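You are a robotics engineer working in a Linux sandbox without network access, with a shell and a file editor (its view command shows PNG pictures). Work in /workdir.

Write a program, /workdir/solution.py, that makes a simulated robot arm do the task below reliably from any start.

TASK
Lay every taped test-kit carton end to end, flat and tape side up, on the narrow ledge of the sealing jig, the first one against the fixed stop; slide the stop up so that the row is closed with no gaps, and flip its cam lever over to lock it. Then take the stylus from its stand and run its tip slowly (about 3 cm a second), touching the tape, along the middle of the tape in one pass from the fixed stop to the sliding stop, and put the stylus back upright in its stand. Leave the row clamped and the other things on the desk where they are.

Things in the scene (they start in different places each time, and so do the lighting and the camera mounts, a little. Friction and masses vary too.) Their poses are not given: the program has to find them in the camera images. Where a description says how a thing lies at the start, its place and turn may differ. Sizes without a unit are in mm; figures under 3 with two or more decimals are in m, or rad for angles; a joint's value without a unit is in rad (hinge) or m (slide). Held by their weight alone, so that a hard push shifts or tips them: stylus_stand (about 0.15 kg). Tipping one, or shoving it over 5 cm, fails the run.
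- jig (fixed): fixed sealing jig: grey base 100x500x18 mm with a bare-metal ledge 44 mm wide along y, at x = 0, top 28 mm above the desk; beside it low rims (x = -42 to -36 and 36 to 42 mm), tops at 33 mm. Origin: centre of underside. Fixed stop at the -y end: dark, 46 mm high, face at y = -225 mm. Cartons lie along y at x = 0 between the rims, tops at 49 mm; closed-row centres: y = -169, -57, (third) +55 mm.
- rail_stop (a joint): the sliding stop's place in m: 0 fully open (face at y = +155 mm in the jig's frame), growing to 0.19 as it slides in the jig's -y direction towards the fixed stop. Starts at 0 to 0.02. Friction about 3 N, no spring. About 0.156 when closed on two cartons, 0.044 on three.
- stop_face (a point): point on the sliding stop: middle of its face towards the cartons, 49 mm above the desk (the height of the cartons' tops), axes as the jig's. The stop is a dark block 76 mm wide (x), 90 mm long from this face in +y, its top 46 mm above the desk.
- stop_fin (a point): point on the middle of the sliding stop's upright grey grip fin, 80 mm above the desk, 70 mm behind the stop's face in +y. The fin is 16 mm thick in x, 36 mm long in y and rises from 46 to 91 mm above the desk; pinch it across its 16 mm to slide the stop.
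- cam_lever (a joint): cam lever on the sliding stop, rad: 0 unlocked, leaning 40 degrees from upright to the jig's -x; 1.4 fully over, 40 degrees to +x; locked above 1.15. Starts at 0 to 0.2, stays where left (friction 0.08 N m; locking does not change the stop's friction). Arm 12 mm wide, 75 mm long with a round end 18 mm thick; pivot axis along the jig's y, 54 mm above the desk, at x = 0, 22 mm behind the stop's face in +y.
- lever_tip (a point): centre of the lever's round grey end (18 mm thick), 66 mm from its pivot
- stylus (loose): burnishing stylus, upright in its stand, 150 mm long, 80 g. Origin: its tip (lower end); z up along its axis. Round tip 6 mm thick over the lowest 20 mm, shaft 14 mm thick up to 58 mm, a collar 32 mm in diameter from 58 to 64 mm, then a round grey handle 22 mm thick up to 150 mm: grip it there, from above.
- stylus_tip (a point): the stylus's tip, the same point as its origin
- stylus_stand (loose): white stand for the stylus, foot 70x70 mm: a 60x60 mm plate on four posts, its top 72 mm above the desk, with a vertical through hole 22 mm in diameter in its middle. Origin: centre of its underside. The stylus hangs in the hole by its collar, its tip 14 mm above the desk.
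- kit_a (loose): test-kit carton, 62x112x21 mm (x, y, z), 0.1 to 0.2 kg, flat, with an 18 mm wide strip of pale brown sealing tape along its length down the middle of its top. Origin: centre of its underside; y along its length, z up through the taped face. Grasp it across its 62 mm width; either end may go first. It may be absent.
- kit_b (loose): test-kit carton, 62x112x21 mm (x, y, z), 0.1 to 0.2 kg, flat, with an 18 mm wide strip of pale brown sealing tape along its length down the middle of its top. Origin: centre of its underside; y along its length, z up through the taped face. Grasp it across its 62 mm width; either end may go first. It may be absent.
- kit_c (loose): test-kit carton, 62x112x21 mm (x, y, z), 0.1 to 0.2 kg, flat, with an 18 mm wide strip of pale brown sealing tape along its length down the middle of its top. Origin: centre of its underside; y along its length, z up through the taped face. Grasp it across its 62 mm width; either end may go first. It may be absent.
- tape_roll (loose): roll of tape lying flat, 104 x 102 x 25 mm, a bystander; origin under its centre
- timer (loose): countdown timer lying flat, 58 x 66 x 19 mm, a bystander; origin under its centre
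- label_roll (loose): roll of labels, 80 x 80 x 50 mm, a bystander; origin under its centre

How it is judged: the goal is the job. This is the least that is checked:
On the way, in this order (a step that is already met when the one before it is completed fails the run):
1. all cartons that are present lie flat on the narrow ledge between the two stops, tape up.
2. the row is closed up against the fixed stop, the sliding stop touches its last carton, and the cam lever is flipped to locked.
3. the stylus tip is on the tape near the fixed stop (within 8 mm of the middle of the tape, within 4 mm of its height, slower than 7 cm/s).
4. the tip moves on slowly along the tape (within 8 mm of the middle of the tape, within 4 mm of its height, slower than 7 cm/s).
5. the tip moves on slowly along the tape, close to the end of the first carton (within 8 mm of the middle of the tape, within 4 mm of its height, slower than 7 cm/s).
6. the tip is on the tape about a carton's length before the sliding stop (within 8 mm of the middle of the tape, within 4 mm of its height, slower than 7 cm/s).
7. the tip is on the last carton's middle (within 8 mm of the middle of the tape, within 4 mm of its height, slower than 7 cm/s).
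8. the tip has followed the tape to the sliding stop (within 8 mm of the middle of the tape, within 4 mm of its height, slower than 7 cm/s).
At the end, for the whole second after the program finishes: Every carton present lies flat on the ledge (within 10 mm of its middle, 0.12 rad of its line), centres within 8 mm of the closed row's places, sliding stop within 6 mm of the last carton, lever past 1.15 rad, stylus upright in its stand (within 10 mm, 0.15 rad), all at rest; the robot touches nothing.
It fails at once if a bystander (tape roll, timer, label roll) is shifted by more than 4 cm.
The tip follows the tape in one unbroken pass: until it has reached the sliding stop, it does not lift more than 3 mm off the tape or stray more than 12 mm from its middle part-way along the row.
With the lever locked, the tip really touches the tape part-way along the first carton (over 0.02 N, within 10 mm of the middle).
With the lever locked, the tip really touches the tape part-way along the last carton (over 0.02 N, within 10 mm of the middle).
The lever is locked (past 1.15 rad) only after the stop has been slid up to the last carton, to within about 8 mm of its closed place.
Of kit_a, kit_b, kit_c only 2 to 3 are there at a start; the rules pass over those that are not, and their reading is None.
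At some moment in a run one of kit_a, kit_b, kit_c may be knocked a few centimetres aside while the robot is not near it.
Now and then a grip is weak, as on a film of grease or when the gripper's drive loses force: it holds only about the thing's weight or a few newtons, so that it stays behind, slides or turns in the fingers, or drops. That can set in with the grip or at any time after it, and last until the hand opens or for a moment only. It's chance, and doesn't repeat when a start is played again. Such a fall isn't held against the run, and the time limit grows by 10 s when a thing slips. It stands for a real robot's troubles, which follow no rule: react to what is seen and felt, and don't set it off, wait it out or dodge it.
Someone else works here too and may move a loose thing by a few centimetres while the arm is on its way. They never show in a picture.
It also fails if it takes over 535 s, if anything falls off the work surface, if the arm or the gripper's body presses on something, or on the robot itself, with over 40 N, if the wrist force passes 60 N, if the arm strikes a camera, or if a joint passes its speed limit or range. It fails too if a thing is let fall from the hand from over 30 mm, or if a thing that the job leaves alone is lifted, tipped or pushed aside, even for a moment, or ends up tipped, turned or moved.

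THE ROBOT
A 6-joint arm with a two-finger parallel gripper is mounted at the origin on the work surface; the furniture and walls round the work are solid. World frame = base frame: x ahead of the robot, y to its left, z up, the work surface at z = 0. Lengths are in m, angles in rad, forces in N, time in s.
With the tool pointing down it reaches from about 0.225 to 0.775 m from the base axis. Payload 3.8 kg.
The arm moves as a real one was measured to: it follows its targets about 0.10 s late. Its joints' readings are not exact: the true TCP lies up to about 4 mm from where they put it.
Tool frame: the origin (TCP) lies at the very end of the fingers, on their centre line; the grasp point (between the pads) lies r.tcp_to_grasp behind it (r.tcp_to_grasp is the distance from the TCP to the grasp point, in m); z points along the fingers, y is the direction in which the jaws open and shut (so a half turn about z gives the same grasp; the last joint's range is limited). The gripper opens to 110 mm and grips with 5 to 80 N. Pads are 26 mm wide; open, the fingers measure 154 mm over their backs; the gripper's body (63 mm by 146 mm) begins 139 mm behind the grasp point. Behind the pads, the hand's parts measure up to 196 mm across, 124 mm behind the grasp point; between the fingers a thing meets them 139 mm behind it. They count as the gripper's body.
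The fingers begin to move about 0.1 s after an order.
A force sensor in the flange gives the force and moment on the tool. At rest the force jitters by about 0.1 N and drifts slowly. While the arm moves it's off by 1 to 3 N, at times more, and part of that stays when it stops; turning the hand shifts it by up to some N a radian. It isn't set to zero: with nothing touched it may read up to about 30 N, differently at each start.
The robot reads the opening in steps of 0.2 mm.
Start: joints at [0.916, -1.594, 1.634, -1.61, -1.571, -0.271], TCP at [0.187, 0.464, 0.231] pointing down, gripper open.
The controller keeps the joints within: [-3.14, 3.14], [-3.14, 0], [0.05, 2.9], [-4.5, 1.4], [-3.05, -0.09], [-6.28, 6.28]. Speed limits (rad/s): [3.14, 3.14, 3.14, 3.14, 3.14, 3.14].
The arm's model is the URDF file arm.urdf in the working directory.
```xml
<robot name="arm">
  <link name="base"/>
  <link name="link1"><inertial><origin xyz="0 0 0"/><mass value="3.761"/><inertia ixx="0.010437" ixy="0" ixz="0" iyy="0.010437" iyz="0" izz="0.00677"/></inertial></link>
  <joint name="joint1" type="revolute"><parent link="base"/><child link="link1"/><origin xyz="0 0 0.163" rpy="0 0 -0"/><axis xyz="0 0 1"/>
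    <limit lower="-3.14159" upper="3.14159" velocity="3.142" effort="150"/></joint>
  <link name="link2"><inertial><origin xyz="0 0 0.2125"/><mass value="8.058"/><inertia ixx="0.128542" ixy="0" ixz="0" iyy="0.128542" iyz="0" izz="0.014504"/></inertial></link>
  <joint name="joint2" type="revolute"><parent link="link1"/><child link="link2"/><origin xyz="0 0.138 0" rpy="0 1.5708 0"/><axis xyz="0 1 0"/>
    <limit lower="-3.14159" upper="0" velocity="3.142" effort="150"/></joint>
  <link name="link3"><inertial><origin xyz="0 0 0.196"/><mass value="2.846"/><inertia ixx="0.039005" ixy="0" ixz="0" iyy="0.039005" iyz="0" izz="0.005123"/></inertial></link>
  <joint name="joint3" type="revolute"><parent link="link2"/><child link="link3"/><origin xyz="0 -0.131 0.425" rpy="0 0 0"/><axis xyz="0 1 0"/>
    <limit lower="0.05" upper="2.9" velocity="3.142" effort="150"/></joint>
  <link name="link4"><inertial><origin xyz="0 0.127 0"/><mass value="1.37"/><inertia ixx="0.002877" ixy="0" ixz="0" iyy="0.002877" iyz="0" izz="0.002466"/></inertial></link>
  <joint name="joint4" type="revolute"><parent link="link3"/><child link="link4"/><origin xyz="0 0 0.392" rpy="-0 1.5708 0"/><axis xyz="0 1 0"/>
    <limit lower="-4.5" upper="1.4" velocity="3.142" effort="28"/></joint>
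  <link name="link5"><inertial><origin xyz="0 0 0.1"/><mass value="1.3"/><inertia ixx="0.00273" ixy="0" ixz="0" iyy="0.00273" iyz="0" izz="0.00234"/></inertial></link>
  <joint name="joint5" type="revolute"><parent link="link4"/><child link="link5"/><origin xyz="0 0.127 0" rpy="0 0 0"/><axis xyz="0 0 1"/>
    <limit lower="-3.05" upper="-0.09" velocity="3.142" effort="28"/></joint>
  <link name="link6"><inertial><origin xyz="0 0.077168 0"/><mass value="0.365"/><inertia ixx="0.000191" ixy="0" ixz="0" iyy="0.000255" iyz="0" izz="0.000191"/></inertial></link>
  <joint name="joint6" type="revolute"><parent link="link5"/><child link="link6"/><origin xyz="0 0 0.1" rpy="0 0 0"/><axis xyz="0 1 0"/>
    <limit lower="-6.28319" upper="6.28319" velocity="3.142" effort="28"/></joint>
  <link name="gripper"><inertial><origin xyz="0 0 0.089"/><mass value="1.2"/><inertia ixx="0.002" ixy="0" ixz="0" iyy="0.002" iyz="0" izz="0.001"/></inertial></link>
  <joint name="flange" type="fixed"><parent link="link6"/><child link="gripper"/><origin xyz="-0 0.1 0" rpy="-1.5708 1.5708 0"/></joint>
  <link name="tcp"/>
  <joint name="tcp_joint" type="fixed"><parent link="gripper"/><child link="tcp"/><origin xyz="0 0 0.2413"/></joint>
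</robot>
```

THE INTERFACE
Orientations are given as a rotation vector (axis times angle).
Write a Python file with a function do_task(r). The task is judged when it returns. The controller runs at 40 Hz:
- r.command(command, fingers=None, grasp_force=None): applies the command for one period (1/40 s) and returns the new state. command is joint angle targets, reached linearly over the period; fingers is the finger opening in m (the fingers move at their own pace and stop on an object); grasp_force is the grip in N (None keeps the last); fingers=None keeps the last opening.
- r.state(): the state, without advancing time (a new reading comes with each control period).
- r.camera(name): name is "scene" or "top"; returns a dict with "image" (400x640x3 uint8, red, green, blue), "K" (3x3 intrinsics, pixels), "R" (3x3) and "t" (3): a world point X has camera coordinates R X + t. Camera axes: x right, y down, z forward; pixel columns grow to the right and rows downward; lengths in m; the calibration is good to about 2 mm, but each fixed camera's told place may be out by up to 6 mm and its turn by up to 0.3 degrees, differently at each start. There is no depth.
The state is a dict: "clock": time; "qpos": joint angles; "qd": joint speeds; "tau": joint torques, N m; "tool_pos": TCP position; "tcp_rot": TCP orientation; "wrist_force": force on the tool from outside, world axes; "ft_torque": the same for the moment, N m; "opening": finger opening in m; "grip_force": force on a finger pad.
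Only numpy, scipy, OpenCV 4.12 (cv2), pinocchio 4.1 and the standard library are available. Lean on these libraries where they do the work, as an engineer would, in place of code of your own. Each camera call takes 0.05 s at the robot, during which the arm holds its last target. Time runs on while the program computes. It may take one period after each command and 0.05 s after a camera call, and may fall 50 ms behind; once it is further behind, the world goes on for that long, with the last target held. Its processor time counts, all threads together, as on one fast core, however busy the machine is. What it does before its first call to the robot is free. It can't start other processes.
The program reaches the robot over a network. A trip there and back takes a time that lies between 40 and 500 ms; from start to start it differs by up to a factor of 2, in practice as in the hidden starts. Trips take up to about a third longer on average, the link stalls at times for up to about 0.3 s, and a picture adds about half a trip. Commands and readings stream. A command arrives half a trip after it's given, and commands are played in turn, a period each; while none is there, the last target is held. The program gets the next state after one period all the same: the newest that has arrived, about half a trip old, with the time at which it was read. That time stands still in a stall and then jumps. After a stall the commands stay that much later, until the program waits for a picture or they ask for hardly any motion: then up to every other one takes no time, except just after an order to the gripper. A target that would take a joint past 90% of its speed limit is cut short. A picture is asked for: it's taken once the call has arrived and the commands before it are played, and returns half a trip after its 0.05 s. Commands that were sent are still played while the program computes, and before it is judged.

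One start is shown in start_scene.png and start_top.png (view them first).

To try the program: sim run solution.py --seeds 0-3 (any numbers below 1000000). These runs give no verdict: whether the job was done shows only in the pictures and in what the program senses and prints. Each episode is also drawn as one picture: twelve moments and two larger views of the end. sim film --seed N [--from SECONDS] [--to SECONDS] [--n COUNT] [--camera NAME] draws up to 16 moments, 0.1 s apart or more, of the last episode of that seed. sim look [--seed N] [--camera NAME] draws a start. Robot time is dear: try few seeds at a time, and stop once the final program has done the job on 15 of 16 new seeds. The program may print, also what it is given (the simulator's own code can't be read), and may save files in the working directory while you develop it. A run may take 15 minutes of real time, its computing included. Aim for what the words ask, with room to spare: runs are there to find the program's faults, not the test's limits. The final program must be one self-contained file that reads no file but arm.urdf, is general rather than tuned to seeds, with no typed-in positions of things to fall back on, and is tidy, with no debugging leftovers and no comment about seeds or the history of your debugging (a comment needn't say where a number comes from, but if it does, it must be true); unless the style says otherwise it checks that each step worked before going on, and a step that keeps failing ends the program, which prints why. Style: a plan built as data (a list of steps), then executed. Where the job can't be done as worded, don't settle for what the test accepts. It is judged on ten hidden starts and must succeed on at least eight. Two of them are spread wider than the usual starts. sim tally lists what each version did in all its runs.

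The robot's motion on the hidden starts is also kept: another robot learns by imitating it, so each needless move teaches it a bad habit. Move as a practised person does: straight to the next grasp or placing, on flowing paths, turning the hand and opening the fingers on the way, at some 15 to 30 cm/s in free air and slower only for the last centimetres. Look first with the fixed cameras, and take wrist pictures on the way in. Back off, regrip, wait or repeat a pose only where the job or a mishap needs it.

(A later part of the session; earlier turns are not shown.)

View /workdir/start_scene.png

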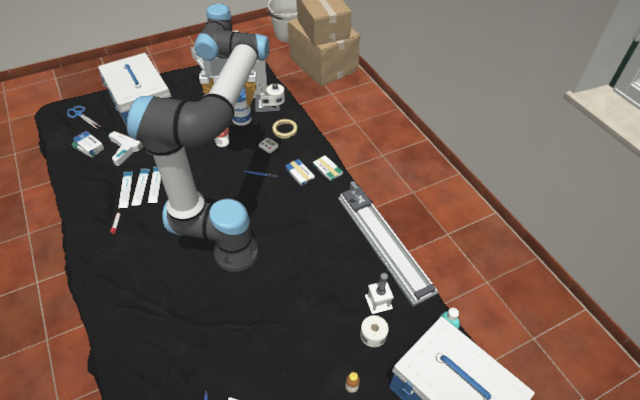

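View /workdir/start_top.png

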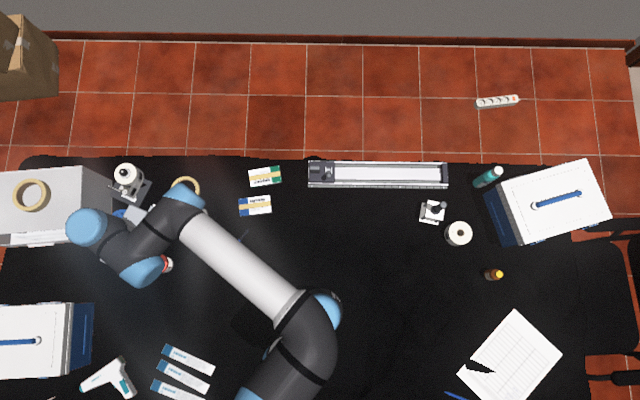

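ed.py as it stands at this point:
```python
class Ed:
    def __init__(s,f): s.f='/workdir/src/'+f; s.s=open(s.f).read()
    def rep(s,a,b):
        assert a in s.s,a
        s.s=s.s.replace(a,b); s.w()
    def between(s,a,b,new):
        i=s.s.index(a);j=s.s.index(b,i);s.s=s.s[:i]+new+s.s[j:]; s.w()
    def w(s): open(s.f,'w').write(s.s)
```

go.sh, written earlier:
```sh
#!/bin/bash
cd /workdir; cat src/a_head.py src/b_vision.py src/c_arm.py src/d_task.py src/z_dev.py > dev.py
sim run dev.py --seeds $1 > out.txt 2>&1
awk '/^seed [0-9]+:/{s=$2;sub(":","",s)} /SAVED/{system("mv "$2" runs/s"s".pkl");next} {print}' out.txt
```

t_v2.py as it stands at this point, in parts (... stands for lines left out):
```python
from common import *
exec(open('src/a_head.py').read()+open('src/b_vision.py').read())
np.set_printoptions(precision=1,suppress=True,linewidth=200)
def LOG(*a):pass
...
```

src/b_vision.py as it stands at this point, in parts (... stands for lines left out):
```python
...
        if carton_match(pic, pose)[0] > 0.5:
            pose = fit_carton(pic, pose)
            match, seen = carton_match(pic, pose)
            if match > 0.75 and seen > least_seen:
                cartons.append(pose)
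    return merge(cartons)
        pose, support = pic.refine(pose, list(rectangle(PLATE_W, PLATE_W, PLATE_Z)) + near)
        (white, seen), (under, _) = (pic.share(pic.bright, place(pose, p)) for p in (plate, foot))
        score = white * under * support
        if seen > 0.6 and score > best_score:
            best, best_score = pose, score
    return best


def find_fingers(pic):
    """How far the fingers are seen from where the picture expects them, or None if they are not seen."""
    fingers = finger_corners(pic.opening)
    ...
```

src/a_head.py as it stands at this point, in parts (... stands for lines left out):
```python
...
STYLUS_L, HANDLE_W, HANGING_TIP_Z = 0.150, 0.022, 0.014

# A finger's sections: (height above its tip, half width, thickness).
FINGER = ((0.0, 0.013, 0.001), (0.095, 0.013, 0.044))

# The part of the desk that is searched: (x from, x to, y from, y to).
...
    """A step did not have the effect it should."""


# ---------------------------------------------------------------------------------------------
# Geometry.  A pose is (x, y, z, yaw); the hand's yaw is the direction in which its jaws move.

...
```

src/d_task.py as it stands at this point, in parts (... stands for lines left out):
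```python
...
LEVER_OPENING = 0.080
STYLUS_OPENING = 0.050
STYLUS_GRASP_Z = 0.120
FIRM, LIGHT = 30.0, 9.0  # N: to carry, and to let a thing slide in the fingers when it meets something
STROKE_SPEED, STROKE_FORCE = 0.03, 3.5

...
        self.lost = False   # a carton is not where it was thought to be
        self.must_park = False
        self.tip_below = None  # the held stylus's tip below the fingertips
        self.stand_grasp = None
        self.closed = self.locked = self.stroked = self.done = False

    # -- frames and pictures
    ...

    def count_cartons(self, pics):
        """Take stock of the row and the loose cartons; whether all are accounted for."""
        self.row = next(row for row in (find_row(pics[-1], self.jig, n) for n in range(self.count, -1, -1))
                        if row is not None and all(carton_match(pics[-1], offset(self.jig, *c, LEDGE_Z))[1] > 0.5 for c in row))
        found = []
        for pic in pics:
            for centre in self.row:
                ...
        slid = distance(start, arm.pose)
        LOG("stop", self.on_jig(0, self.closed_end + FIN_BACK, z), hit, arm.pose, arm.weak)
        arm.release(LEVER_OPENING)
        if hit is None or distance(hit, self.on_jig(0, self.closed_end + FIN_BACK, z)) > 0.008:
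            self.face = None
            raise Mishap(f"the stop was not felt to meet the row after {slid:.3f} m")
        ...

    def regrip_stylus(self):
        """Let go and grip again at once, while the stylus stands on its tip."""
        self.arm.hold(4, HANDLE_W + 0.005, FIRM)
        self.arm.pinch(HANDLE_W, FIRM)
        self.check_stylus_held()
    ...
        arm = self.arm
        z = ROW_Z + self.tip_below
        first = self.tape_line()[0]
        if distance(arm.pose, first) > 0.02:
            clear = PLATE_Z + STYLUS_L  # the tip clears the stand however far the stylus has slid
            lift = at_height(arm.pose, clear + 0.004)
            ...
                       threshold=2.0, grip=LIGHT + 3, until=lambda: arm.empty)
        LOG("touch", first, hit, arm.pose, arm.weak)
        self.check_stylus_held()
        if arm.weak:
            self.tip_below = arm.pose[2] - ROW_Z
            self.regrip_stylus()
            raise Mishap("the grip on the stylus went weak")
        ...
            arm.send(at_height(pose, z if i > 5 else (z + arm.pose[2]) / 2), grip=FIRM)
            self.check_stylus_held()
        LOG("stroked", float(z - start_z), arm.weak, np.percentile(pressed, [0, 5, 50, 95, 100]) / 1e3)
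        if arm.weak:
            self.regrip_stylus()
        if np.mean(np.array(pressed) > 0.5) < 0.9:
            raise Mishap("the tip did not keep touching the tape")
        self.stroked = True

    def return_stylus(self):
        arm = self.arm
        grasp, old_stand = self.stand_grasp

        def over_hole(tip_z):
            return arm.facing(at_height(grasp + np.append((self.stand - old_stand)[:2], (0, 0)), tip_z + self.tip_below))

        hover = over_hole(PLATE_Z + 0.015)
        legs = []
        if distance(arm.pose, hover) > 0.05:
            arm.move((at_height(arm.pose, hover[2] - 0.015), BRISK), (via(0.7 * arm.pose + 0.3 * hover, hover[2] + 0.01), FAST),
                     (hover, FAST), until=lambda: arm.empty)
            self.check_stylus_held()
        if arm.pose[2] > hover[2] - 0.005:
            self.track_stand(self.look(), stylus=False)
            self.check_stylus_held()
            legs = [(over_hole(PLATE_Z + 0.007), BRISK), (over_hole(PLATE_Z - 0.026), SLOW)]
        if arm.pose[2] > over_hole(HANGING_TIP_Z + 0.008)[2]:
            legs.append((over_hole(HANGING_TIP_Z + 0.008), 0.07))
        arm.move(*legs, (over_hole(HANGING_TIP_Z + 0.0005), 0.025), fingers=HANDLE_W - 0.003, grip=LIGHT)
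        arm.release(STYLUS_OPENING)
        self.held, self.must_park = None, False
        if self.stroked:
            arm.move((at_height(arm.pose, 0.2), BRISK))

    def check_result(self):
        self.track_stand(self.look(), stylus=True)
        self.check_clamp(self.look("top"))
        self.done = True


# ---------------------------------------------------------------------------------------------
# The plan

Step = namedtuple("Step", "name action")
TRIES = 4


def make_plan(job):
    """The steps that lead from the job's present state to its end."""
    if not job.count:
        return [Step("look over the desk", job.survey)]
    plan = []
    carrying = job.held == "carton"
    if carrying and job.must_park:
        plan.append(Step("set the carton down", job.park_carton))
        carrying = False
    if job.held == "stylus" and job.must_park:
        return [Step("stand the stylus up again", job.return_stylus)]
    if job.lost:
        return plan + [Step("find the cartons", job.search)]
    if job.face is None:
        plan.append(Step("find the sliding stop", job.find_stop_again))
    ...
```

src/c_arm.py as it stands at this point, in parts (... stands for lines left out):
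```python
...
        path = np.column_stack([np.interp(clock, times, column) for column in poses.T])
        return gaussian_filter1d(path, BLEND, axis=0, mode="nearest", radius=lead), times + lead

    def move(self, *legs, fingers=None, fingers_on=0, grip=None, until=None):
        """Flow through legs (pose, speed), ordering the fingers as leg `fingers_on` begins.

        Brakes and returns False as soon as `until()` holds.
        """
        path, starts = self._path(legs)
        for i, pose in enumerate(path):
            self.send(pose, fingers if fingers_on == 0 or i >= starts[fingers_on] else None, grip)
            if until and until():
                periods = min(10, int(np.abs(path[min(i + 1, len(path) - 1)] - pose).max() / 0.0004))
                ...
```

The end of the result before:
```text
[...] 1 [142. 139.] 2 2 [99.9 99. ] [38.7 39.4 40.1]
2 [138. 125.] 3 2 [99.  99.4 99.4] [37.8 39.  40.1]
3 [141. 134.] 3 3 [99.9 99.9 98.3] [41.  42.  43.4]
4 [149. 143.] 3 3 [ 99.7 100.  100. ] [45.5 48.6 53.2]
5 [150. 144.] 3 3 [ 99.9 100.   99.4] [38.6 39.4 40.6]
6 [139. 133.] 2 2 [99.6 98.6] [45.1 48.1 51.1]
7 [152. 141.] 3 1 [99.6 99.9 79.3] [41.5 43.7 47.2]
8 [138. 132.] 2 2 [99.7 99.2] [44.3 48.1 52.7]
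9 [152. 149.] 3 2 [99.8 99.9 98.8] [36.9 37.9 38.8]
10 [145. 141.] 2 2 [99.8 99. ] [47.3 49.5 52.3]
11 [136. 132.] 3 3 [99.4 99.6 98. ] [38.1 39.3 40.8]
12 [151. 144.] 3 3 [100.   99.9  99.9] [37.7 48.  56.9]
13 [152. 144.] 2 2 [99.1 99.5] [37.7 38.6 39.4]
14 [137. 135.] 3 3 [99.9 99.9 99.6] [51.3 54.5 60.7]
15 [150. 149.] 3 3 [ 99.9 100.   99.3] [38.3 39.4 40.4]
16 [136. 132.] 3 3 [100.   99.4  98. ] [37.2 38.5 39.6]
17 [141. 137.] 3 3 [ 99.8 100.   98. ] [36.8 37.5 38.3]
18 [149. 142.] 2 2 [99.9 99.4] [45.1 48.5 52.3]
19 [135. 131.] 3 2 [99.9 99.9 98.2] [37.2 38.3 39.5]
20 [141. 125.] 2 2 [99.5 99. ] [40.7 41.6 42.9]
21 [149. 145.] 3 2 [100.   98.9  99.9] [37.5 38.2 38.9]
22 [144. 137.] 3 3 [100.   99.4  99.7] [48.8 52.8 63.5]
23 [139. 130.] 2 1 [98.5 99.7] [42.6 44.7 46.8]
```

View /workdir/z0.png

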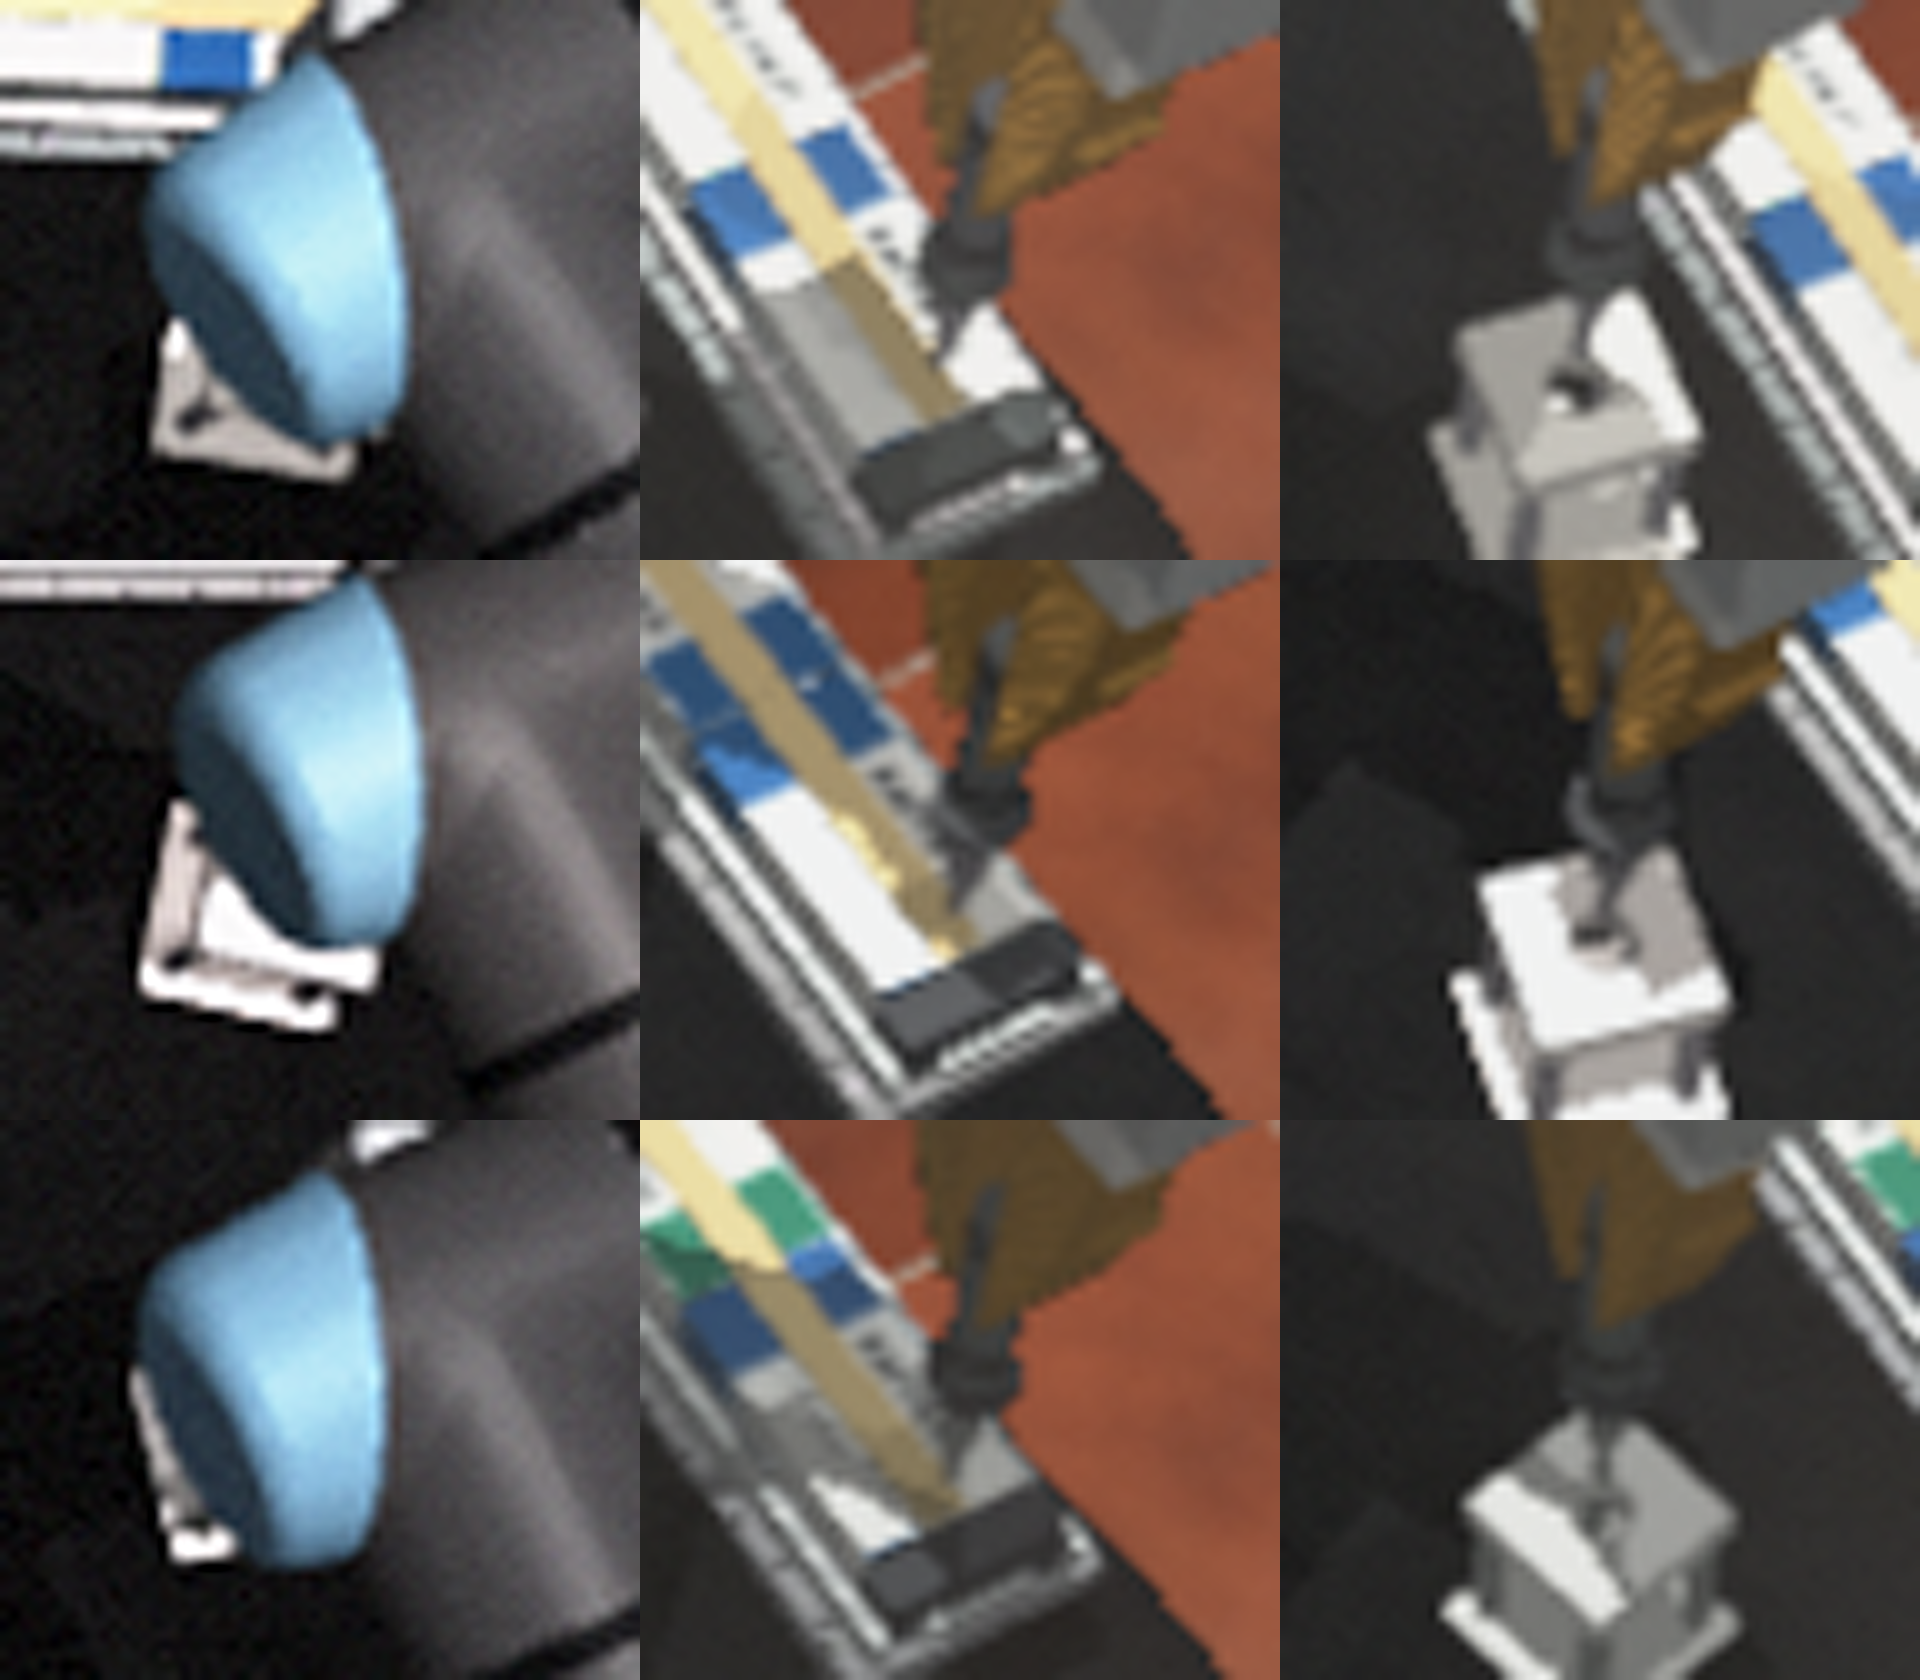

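```bash
cd /workdir; python - <<'E'
from ed import Ed
v=Ed('b_vision.py');t=Ed('d_task.py')
v.rep("if match > 0.75 and seen > least_seen","if match > 0.87 and seen > least_seen")
v.rep("def find_fingers",'''def find_lean(pic, tip_below):
    """How far the held stylus leans along the pads, from its dark lower end in front of the stand's plate."""
    leans = np.linspace(-0.16, 0.16, 33)
    depths = tip_below - np.linspace(0.004, 0.028, 7)
    axis = np.array([np.column_stack([0 * depths, lean * (depths + PAD_HEIGHT), -depths]) for lean in leans])
    pixels = pic.project(place(pic.hand, axis))
    on, left, right = (pic.read(pic.grey, pixels + (du, 0)) for du in (0, -2.5, 2.5))
    return leans[np.argmax((np.minimum(left, right) / on).mean(1))]


def find_fingers''')
v.rep("        if seen > 0.6 and score > best_score:","        LOG('    stand?', pose, np.array([white, under, support, score])) if score > 0.2 and region is not DESK else 0\n        if seen > 0.6 and score > best_score:")
h=Ed('a_head.py');h.rep("FINGER = ((","PAD_HEIGHT = 0.019  # of the pads' middle above the fingertips\nFINGER = ((")
t.between("        self.row = next(row for row in","        found = []",'''        for n in range(self.count, -1, -1):
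            rows = [find_row(pic, self.jig, n) for pic in pics]
            if all(row is not None for row in rows) and all(
                    carton_match(pics[0], offset(self.jig, *centre, LEDGE_Z))[1] > 0.5 for centre in rows[0]):
                self.row = rows[0]
                break
''')
t.between("        if distance(arm.pose, first) > 0.02:","        if arm.weak:\n            self.tip_below",'''        legs, start = [], arm.pose
        if distance(start, first) > 0.03:
            lift = at_height(start, PLATE_Z + STYLUS_L + 0.004)  # clear of the stand however far the stylus has slid
            legs = [(lift, 0.17), (via(0.55 * lift + 0.45 * first, lift[2] - 0.004), FAST), (at_height(first, z + 0.02), FAST)]

        def weak_over_stand():
            return bool(legs) and arm.weak and distance(arm.pose, start) < 0.015

        hit = arm.feel(*legs, (at_height(first, z + 0.0025), SLOW), (at_height(first, z - 0.005), arm.creep(0.0014)),
                       threshold=2.0, grip=LIGHT + 3, orders_on=len(legs), until=lambda: arm.empty or weak_over_stand())
        LOG("touch", first, hit, arm.pose, arm.weak)
        self.check_stylus_held()
        if distance(arm.pose, first) > 0.03:
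            self.must_park = True
            raise Mishap("the grip on the stylus has gone weak")
''')
t.s=t.s.replace("fingers_on","orders_on");t.w()
a=Ed('c_arm.py')
a.rep("fingers=None, fingers_on=0, grip=None, until=None","fingers=None, grip=None, orders_on=0, until=None")
a.rep("ordering the fingers as leg `fingers_on` begins","giving the orders to the gripper as leg `orders_on` begins")
a.rep("self.send(pose, fingers if fingers_on == 0 or i >= starts[fingers_on] else None, grip)","self.send(pose, *((fingers, grip) if orders_on == 0 or i >= starts[orders_on] else ()))")
t.rep('''        self.arm.hold(4, HANDLE_W''','''        self.may_lean = True
        self.arm.hold(4, HANDLE_W''')
t.rep("        self.stand_grasp = None\n","        self.stand_grasp = None  # the arm's pose and the stand's when the stylus was taken\n        self.may_lean = False    # the stylus may have turned in the fingers\n        self.free_force = None   # the upward force read just before the tip met the tape\n")
t.between("    def return_stylus","# -----------",'''    def return_stylus(self):
        arm = self.arm
        (grasp, old_stand), lean = self.stand_grasp, 0.0

        def over_hole(tip_z):
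            """The arm's pose with the stylus in line with the hole and its tip at a height."""
            pose = arm.facing(at_height(grasp + np.append((self.stand - old_stand)[:2], (0, 0)), tip_z + self.tip_below))
            return offset(pose, y=-lean * (PAD_HEIGHT + self.tip_below - max(PLATE_Z - tip_z, 0.0)))

        hover = over_hole(PLATE_Z + 0.015)
        if distance(arm.pose, hover) > 0.05 and arm.pose[2] < hover[2]:
            arm.move((at_height(arm.pose, hover[2] - 0.015), BRISK), (via(0.7 * arm.pose + 0.3 * hover, hover[2] + 0.01), FAST),
                     (hover, FAST), until=lambda: arm.empty)
        elif arm.pose[2] > hover[2]:
            arm.move((hover, BRISK), until=lambda: arm.empty)
        self.check_stylus_held()
        legs = []
        if arm.pose[2] > hover[2] - 0.001:
            pic = self.look()
            self.check_stylus_held()
            self.track_stand(pic, stylus=False)
            LOG("lean", find_lean(pic, self.tip_below))
            if self.may_lean:
                lean = find_lean(pic, self.tip_below) * np.cos(pic.hand[3] - arm.pose[3])
            legs = [(over_hole(PLATE_Z + 0.011), BRISK), (over_hole(PLATE_Z - 0.032), SLOW)]
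        if arm.pose[2] > over_hole(HANGING_TIP_Z + 0.008)[2]:
            legs.append((over_hole(HANGING_TIP_Z + 0.008), 0.07))
        seated, free = over_hole(HANGING_TIP_Z + 0.0005), arm.force[2]

        def blocked():
            return arm.force[2] - free > 6.0 and arm.state["tool_pos"][2] > seated[2] + 0.03

        if not arm.move(*legs, (seated, 0.025), fingers=HANDLE_W - 0.003, grip=LIGHT, until=blocked):
            slid = arm.state["tool_pos"][2] - arm.pose[2]
            self.tip_below, self.may_lean = self.tip_below - slid, True
            arm.move((at_height(arm.pose, over_hole(PLATE_Z + 0.015)[2]), BRISK), fingers=0.0, grip=FIRM)
            raise Mishap("the stylus missed the hole")
        arm.release(STYLUS_OPENING)
        self.held, self.must_park, self.may_lean = None, False, False

    def check_result(self):
        """Lift the hand clear above the stylus, and look at the stand and the clamp."""
        arm = self.arm
        above = self.over_stand(0.2)
        arm.move((at_height(arm.pose, 0.2), BRISK), *([(above, FAST)] if distance(arm.pose, above) > 0.05 else []))
        self.track_stand(self.look(), stylus=True)
        self.check_clamp(self.look("top"))
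        self.done = True


''')
t.rep("self.closed_end + FIN_BACK, z)) > 0.008","self.closed_end + FIN_BACK, z)) > 0.01")
t.rep("FIRM, LIGHT = 30.0, 9.0","FIRM, LIGHT = 35.0, 9.0")
E
python t_v2.py | sed -n '8,9p'
sed -i 's/{print}/\/ grasp \\[0. 0. 9.\\] 4.0|drawn| row \\[\\]\/{next} {print}/' go.sh; ./go.sh 6-9
```

```text
7 [152. 141.] 2 1 [99.6 99.9] [41.5 43.7 47.2]
8 [138. 132.] 2 1 [99.7 99.2] [44.3 48.1 52.7]
seed 6: ran (66.75 s, 0.63 s of it while the program computed)
  peaks (forces smoothed over 0.04 s; joint_speed as a share of its limit): {'wrist_N': 22.59, 'joint_speed': 0.28}; upsets: ['kit_a knocked at 21.8 s']
  printed:
       0.7 survey [ 481.9 -181.2    0.   -18.5] 139.0 [ 361.7 -357.9    0.  1473.9] [450.9 348.1   0.  117.4] [ 438.   200.3    0.  1553. ]
       4.0 fingers [ 438.   200.3   65.  1553. ] [5.9 7.1]
       4.0 hover [ 438.   200.3    0.  1553. ] [ 437.4  200.6    0.  1540.8]
      10.2 held [ 478.8 -343.1   62.   -18.5] [-0.8 -7.1  0.   0. ] [998.7 676.3] False
      16.4 fingers [450.9 345.3  65.  103.1] [5.4 5.7]
      16.4 row [   0.1 -168. ]
      16.4 hover [450.9 345.3   0.  103. ] [451.2 346.8   0.  121. ]
      22.6 held [ 480.9 -230.1   62.   -18.5] [0.5 4.4 0.  0. ] [998.6 589.3] False
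      22.6 row [   3.1 -133. ]
      29.8 fingers [485.7  27.7 106.  -18.5] [5.1 3.9]
      29.8 row [   4.3 -167.    -0.   -55. ]
      36.5 stop [ 477.7 -116.2   61.   -18.5] [ 477.8 -113.4   60.9  -18.5] [ 477.7 -118.6   61.   -18.5] False
      40.5 lever [ 550.3 -165.5   96.5  -18.5] [ 552.4 -165.5  101.8  -18.5] [ 559.3 -165.7  102.3  -18.5]
      42.6 row [   0. -168.   -1.  -56.]
      42.6 ball 119.4 45.7
      42.6 clamp -0.0 -1.0 True
      43.5 fingers [  361.7  -357.9   184.  -1589.3] [2.8 1.3]
      43.5     stand? [ 361.9 -357.9    0.   -95.6] [873.1 877.1 776.9 594.9]
      43.5     stand? [ 332.  -391.1    0.  1434.5] [991.1 558.6 396.7 219.6]
      43.5     stand? [ 433.3 -367.5    0.   -49.2] [941.5 688.2 542.1 351.2]
      43.5     stand? [ 420.  -325.4    0.   866.2] [811.9 631.4 427.5 219.1]
      43.5 stand [ 361.7 -357.9    0.  1473.9] [ 361.9 -357.9    0.   -95.6]
      50.1 touch [  473.   -399.5   155.  -1589.3] [  473.   -399.5   154.5 -1589.3] [  473.   -399.5   153.  -1589.3] False
      57.5 stroked -0.3 False [1.4 1.7 2.5 3.4 3.8]
      59.1     stand? [ 332.  -390.6    0.  1453.5] [999.9 550.8 394.7 217.4]
      59.1     stand? [ 361.9 -358.1    0.  1475.2] [973.7 998.4 825.4 802.4]
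      59.1     stand? [ 432.9 -349.2    0.  1492. ] [949.6 796.5 503.4 380.8]
      59.1     stand? [ 432.7 -366.     0.   -11.9] [961.1 690.4 450.7 299.1]
      59.1     stand? [ 433.1 -389.3    0.  1563.1] [882.9 604.  502.  267.7]
      59.1     stand? [ 347.9 -393.3    0.  1101.1] [934.1 721.4 310.9 209.5]
      59.1     stand? [ 341.8 -367.6    0.   717.6] [998.4 576.7 352.9 203.2]
      59.1     stand? [ 360.6 -375.1    0.   -61.2] [949.4 646.  546.  334.8]
      59.1 stand [ 361.9 -357.9    0.   -95.6] [ 361.9 -358.1    0.  1475.2]
      59.1 lean -10.0
      63.4     stand? [ 361.8 -357.8    0.   -96.8] [875.3 879.7 772.8 595. ]
      63.4     stand? [ 332.  -391.2    0.  1428.3] [992.  559.9 393.7 218.7]
      63.4     stand? [ 433.4 -362.6    0.   -41.8] [944.7 688.6 475.8 309.5]
      63.4 stand [ 361.9 -358.1    0.  1475.2] [ 361.8 -357.8    0.   -96.8]
      64.3 row [   2.3 -168.    -1.   -56. ]
      64.3 ball 119.0 45.9
      64.3 clamp -0.0 -1.0 True
    The row is clamped and burnished, and the stylus is back in its stand.
seed 7: ran (60.18 s, 0.64 s of it while the program computed)
  peaks (forces smoothed over 0.04 s; joint_speed as a share of its limit): {'wrist_N': 21.39, 'joint_speed': 0.58}; upsets: ['kit_b knocked at 37.1 s']
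  printed:
       0.5 survey [ 475.8 -150.9    0.   -46.6] 152.0 [ 286.5 -310.2    0.   191.9] [ 440.4  351.5    0.  2125.5] [ 363.9  435.3    0.  2276.9]
       3.2 fingers [ 440.4  351.5   65.  2125.5] [-0.   0.9]
       3.2 hover [ 440.4  351.5    0.  2125.5] [ 435.   349.5    0.  2112.3]
       9.3 held [ 468.1 -312.6   62.  3095. ] [-2.8  3.1  0.   0. ] [998.3 553.6] False
      15.5 fingers [ 363.9  435.3   65.  2277. ] [0.4 0.1]
      15.5 row [  -0.1 -168. ]
      15.5 hover [ 363.9  435.3    0.  2277. ] [ 363.3  434.9    0.  2285. ]
      21.5 held [ 473.4 -199.8   62.  3095. ] [ 0.4 -5.4  0.   0. ] [998.5 734.4] False
      21.5 row [  -0.2 -167. ]
      26.2 fingers [ 486.1   70.9  106.  3095. ] [-1.5 -1.3]
      26.2 row [  -0.1 -168.    -0.   -56. ]
      32.0 stop [ 480.8  -81.    61.  3095. ] [ 480.9  -80.1   60.9 3095. ] [ 480.7  -85.4   61.  3095. ] False
      35.4 lever [ 552.3 -132.6   96.5 3095. ] [ 554.4 -132.6  101.8 3095. ] [ 561.3 -133.   102.3 3095. ]
      37.5 row [  -0.2 -169.    -0.5  -57. ]
      37.5 ball 108.3 36.2
      37.5 clamp -2.0 -1.0 True
      38.1 fingers [  286.5  -310.1   184.  -1617.4] [-2.8 -0.3]
      38.1     stand? [ 286.4 -310.     0.   186. ] [827.6 772.5 758.2 484.7]
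      38.1 stand [ 286.5 -310.2    0.   191.9] [ 286.4 -310.     0.   186. ]
      44.0 touch [ 468.1 -372.2  155.  4665.8] [ 468.2 -372.3  154.6 4665.8] [ 468.1 -372.2  152.5 4665.8] False
      51.7 stroked -0.4 False [1.3 1.7 2.7 3.6 5.3]
      53.4     stand? [ 286.3 -310.4    0.   189.8] [920.5 865.5 766.8 610.9]
      53.4     stand? [ 284.4 -301.4    0.   199.4] [736.6 727.3 501.6 268.7]
      53.4     stand? [ 298.3 -308.     0.   199. ] [649.7 733.6 480.7 229.1]
      53.4 stand [ 286.4 -310.     0.   186. ] [ 286.3 -310.4    0.   189.8]
      53.4 lean 0.0
      57.5     stand? [ 286.4 -310.1    0.   184.3] [830.4 764.6 751.8 477.3]
      57.5 stand [ 286.3 -310.4    0.   189.8] [ 286.4 -310.1    0.   184.3]
      58.1 row [  -0.2 -169.    -0.6  -57. ]
      58.1 ball 108.7 36.5
      58.1 clamp -2.0 -1.0 True
    The row is clamped and burnished, and the stylus is back in its stand.
seed 8: ran (64.81 s, 0.64 s of it while the program computed)
  peaks (forces smoothed over 0.04 s; joint_speed as a share of its limit): {'wrist_N': 19.23, 'joint_speed': 0.28}; upsets: ['kit_a was moved 16 mm at 3.9 s', 'kit_b knocked at 26.9 s']
  printed:
       0.6 survey [ 482.2 -148.9    0.    46.4] 138.0 [ 367.5 -317.     0.   -77.4] [305.2 328.6   0.  772.8] [ 456.2  207.4    0.  1390.1]
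       4.0 fingers [ 456.2  207.4   65.  1390.1] [10.  -2.5]
       4.0 hover [ 456.2  207.4    0.  1390.1] [ 466.5  220.5    0.  1392.5]
      10.4 held [ 489.6 -310.6   62.    46.4] [-0.3 -1.1  0.   0. ] [999.9 543.5] False
      16.5 fingers [304.2 329.7  65.  776.3] [10.4 -3.6]
      16.5 row [  -0.2 -168. ]
      16.5 hover [304.2 329.7   0.  776.3] [304.4 328.8   0.  777.8]
      22.5 held [ 484.4 -197.8   62.    46.4] [-0.6  0.3  0.   0. ] [999.8 601. ] False
      22.5 row [  -0.5 -168. ]
      27.3 fingers [472.6  58.9 106.   46.4] [10.6 -2.5]
      27.3 row [  -0.  -168.     4.5   -2. ]
      34.9 stop [469.2 -77.1  61.   46.4] [469.3 -76.6  60.9  46.4] [469.5 -81.7  61.   46.4] False
      38.8 lever [ 545.2 -121.4   96.5   46.4] [ 547.2 -121.2  101.8   46.4] [ 553.8 -121.   102.3   46.4]
      40.9 row [   0.  -167.     3.1  -55. ]
      40.9 ball 135.1 37.0
      40.9 clamp -1.0 -1.0 True
      41.9 fingers [  367.5  -317.    184.  -1524.4] [ 7.3 -4.7]
      41.9     stand? [ 367.5 -317.1    0.   -72.1] [842.4 796.9 771.3 517.8]
      41.9     stand? [ 440.2 -332.6    0.  1450.2] [949.5 650.9 397.4 245.6]
      41.9 stand [ 367.5 -317.     0.   -77.4] [ 367.5 -317.1    0.   -72.1]
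      48.2 touch [  482.8  -363.    155.  -1524.4] [  482.9  -363.1   154.6 -1524.4] [  482.8  -363.    153.2 -1524.4] False
      55.7 stroked -0.4 False [1.  1.3 2.3 3.2 3.5]
      57.2     stand? [ 367.4 -317.6    0.  1496.3] [957.2 874.8 780.2 653.3]
      57.2     stand? [ 440.4 -338.4    0.   118.7] [977.8 582.6 377.1 214.8]
      57.2     stand? [ 441.3 -354.3    0.  1534.4] [995.9 535.9 399.7 213.3]
      57.2     stand? [ 439.8 -323.     0.  1489.5] [906.5 688.2 437.8 273.1]
      57.2     stand? [ 439.9 -304.7    0.    97.2] [772.1 737.4 418.6 238.3]
      57.2 stand [ 367.5 -317.1    0.   -72.1] [ 367.4 -317.6    0.  1496.3]
      57.2 lean -20.0
      61.6     stand? [ 367.5 -317.2    0.   -69.4] [844.5 798.1 783.8 528.2]
      61.6     stand? [ 440.7 -310.5    0.   -24.2] [847.6 608.6 424.3 218.9]
      61.6 stand [ 367.4 -317.6    0.  1496.3] [ 367.5 -317.2    0.   -69.4]
      62.4 row [   0.  -167.     3.1  -55. ]
      62.4 ball 135.4 38.0
      62.4 clamp -1.0 -1.0 True
    The row is clamped and burnished, and the stylus is back in its stand.
seed 9: ran (77.93 s, 0.68 s of it while the program computed)
  peaks (forces smoothed over 0.04 s; joint_speed as a share of its limit): {'wrist_N': 20.17, 'joint_speed': 0.58}; upsets: ['kit_a was moved 22 mm at 3.4 s', 'kit_c knocked at 43.2 s']
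  printed:
       0.6 survey [ 484.1 -181.1    0.    44.8] 152.0 [ 317.3 -271.6    0.   252.3] [ 338.6  399.6    0.  2377.1] [ 471.4  372.8    0.  3018. ] [375.1 255.6   0.  796.6]
       3.7 fingers [  375.1   255.6    65.  -2345. ] [ 2.2 11.5]
       3.7 hover [375.1 255.6   0.  796.6] [356.5 244.6   0.  779.1]
      10.0 held [  491.3  -342.9    62.  -3096.7] [-1.6 -5.4  0.   0. ] [998.7 568.8] False
      16.2 fingers [ 471.4  372.8   65.  3018. ] [3.  9.4]
      16.2 row [  -0.1 -168. ]
      16.2 hover [ 471.4  372.8    0.  3018. ] [ 471.3  372.4    0.  3013.5]
      22.5 held [  486.2  -230.     62.  -3096.8] [ 1.  -2.2  0.   0. ] [998.7 622.8] False
      22.5 row [  -0.1 -167. ]
      28.6 fingers [ 339.1  399.5   65.  2390.5] [ 3.1 12.1]
      28.6 row [  -0.1 -168.    -0.1  -56. ]
      28.6 hover [ 339.1  399.4    0.  2390.4] [ 337.6  399.     0.  2374.7]
      34.5 held [  481.2  -118.2    62.  -3096.7] [-1.  3.  0.  0.] [996.4 574.8] False
      34.5 row [  -0.1 -167.    -0.1  -55. ]
      39.0 fingers [  474.1    40.5   106.  -3096.7] [3.4 9.6]
      39.0 row [  -0.1 -167.    -0.1  -55.     1.3   57. ]
      43.9 stop [ 473.2   -9.8   61.  3186.4] [ 473.8   -8.9   61.1 3186.4] [ 473.4  -13.8   61.  3186.4] False
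      47.8 lever [ 549.6  -53.4   96.5 3186.4] [ 552.3  -53.2  101.8 3186.4] [ 558.7  -53.   102.3 3186.4]
      50.0 row [   0.  -166.    -2.6  -54.     1.3   58. ]
      50.0 ball 108.5 36.6
      50.0 clamp 112.0 111.0 True
      50.9 fingers [  317.3  -271.6   184.  -1525.9] [0.6 6.8]
      50.9     stand? [ 317.6 -271.6    0.   256.5] [850.2 814.5 780.6 540.5]
      50.9 stand [ 317.3 -271.6    0.   252.3] [ 317.6 -271.6    0.   256.5]
      57.4 touch [ 493.2 -405.   155.  4757.2] [ 493.2 -405.   154.8 4757.2] [ 493.2 -405.   153.4 4757.2] False
      68.6 stroked -0.4 False [1.2 1.7 2.6 3.4 3.7]
      70.4     stand? [ 317.7 -271.6    0.   247.5] [955.5 938.2 840.5 753.4]
      70.4     stand? [ 310.5 -279.3    0.  1098. ] [998.9 555.2 390.6 216.6]
      70.4     stand? [ 318.9 -280.7    0.   752.1] [962.3 600.  388.3 224.2]
      70.4     stand? [ 331.5 -268.2    0.   230.1] [656.1 794.9 482.8 251.8]
      70.4 stand [ 317.6 -271.6    0.   256.5] [ 317.7 -271.6    0.   247.5]
      70.4 lean 10.0
      74.7     stand? [ 317.5 -271.6    0.   253.7] [851.5 823.3 779.5 546.4]
      74.7 stand [ 317.7 -271.6    0.   247.5] [ 317.5 -271.6    0.   253.7]
      75.5 row [   0.  -166.    -2.5  -54.     1.4   58. ]
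      75.5 ball 110.3 36.6
      75.5 clamp 112.0 111.0 True
    The row is clamped and burnished, and the stylus is back in its stand.
4 run
```

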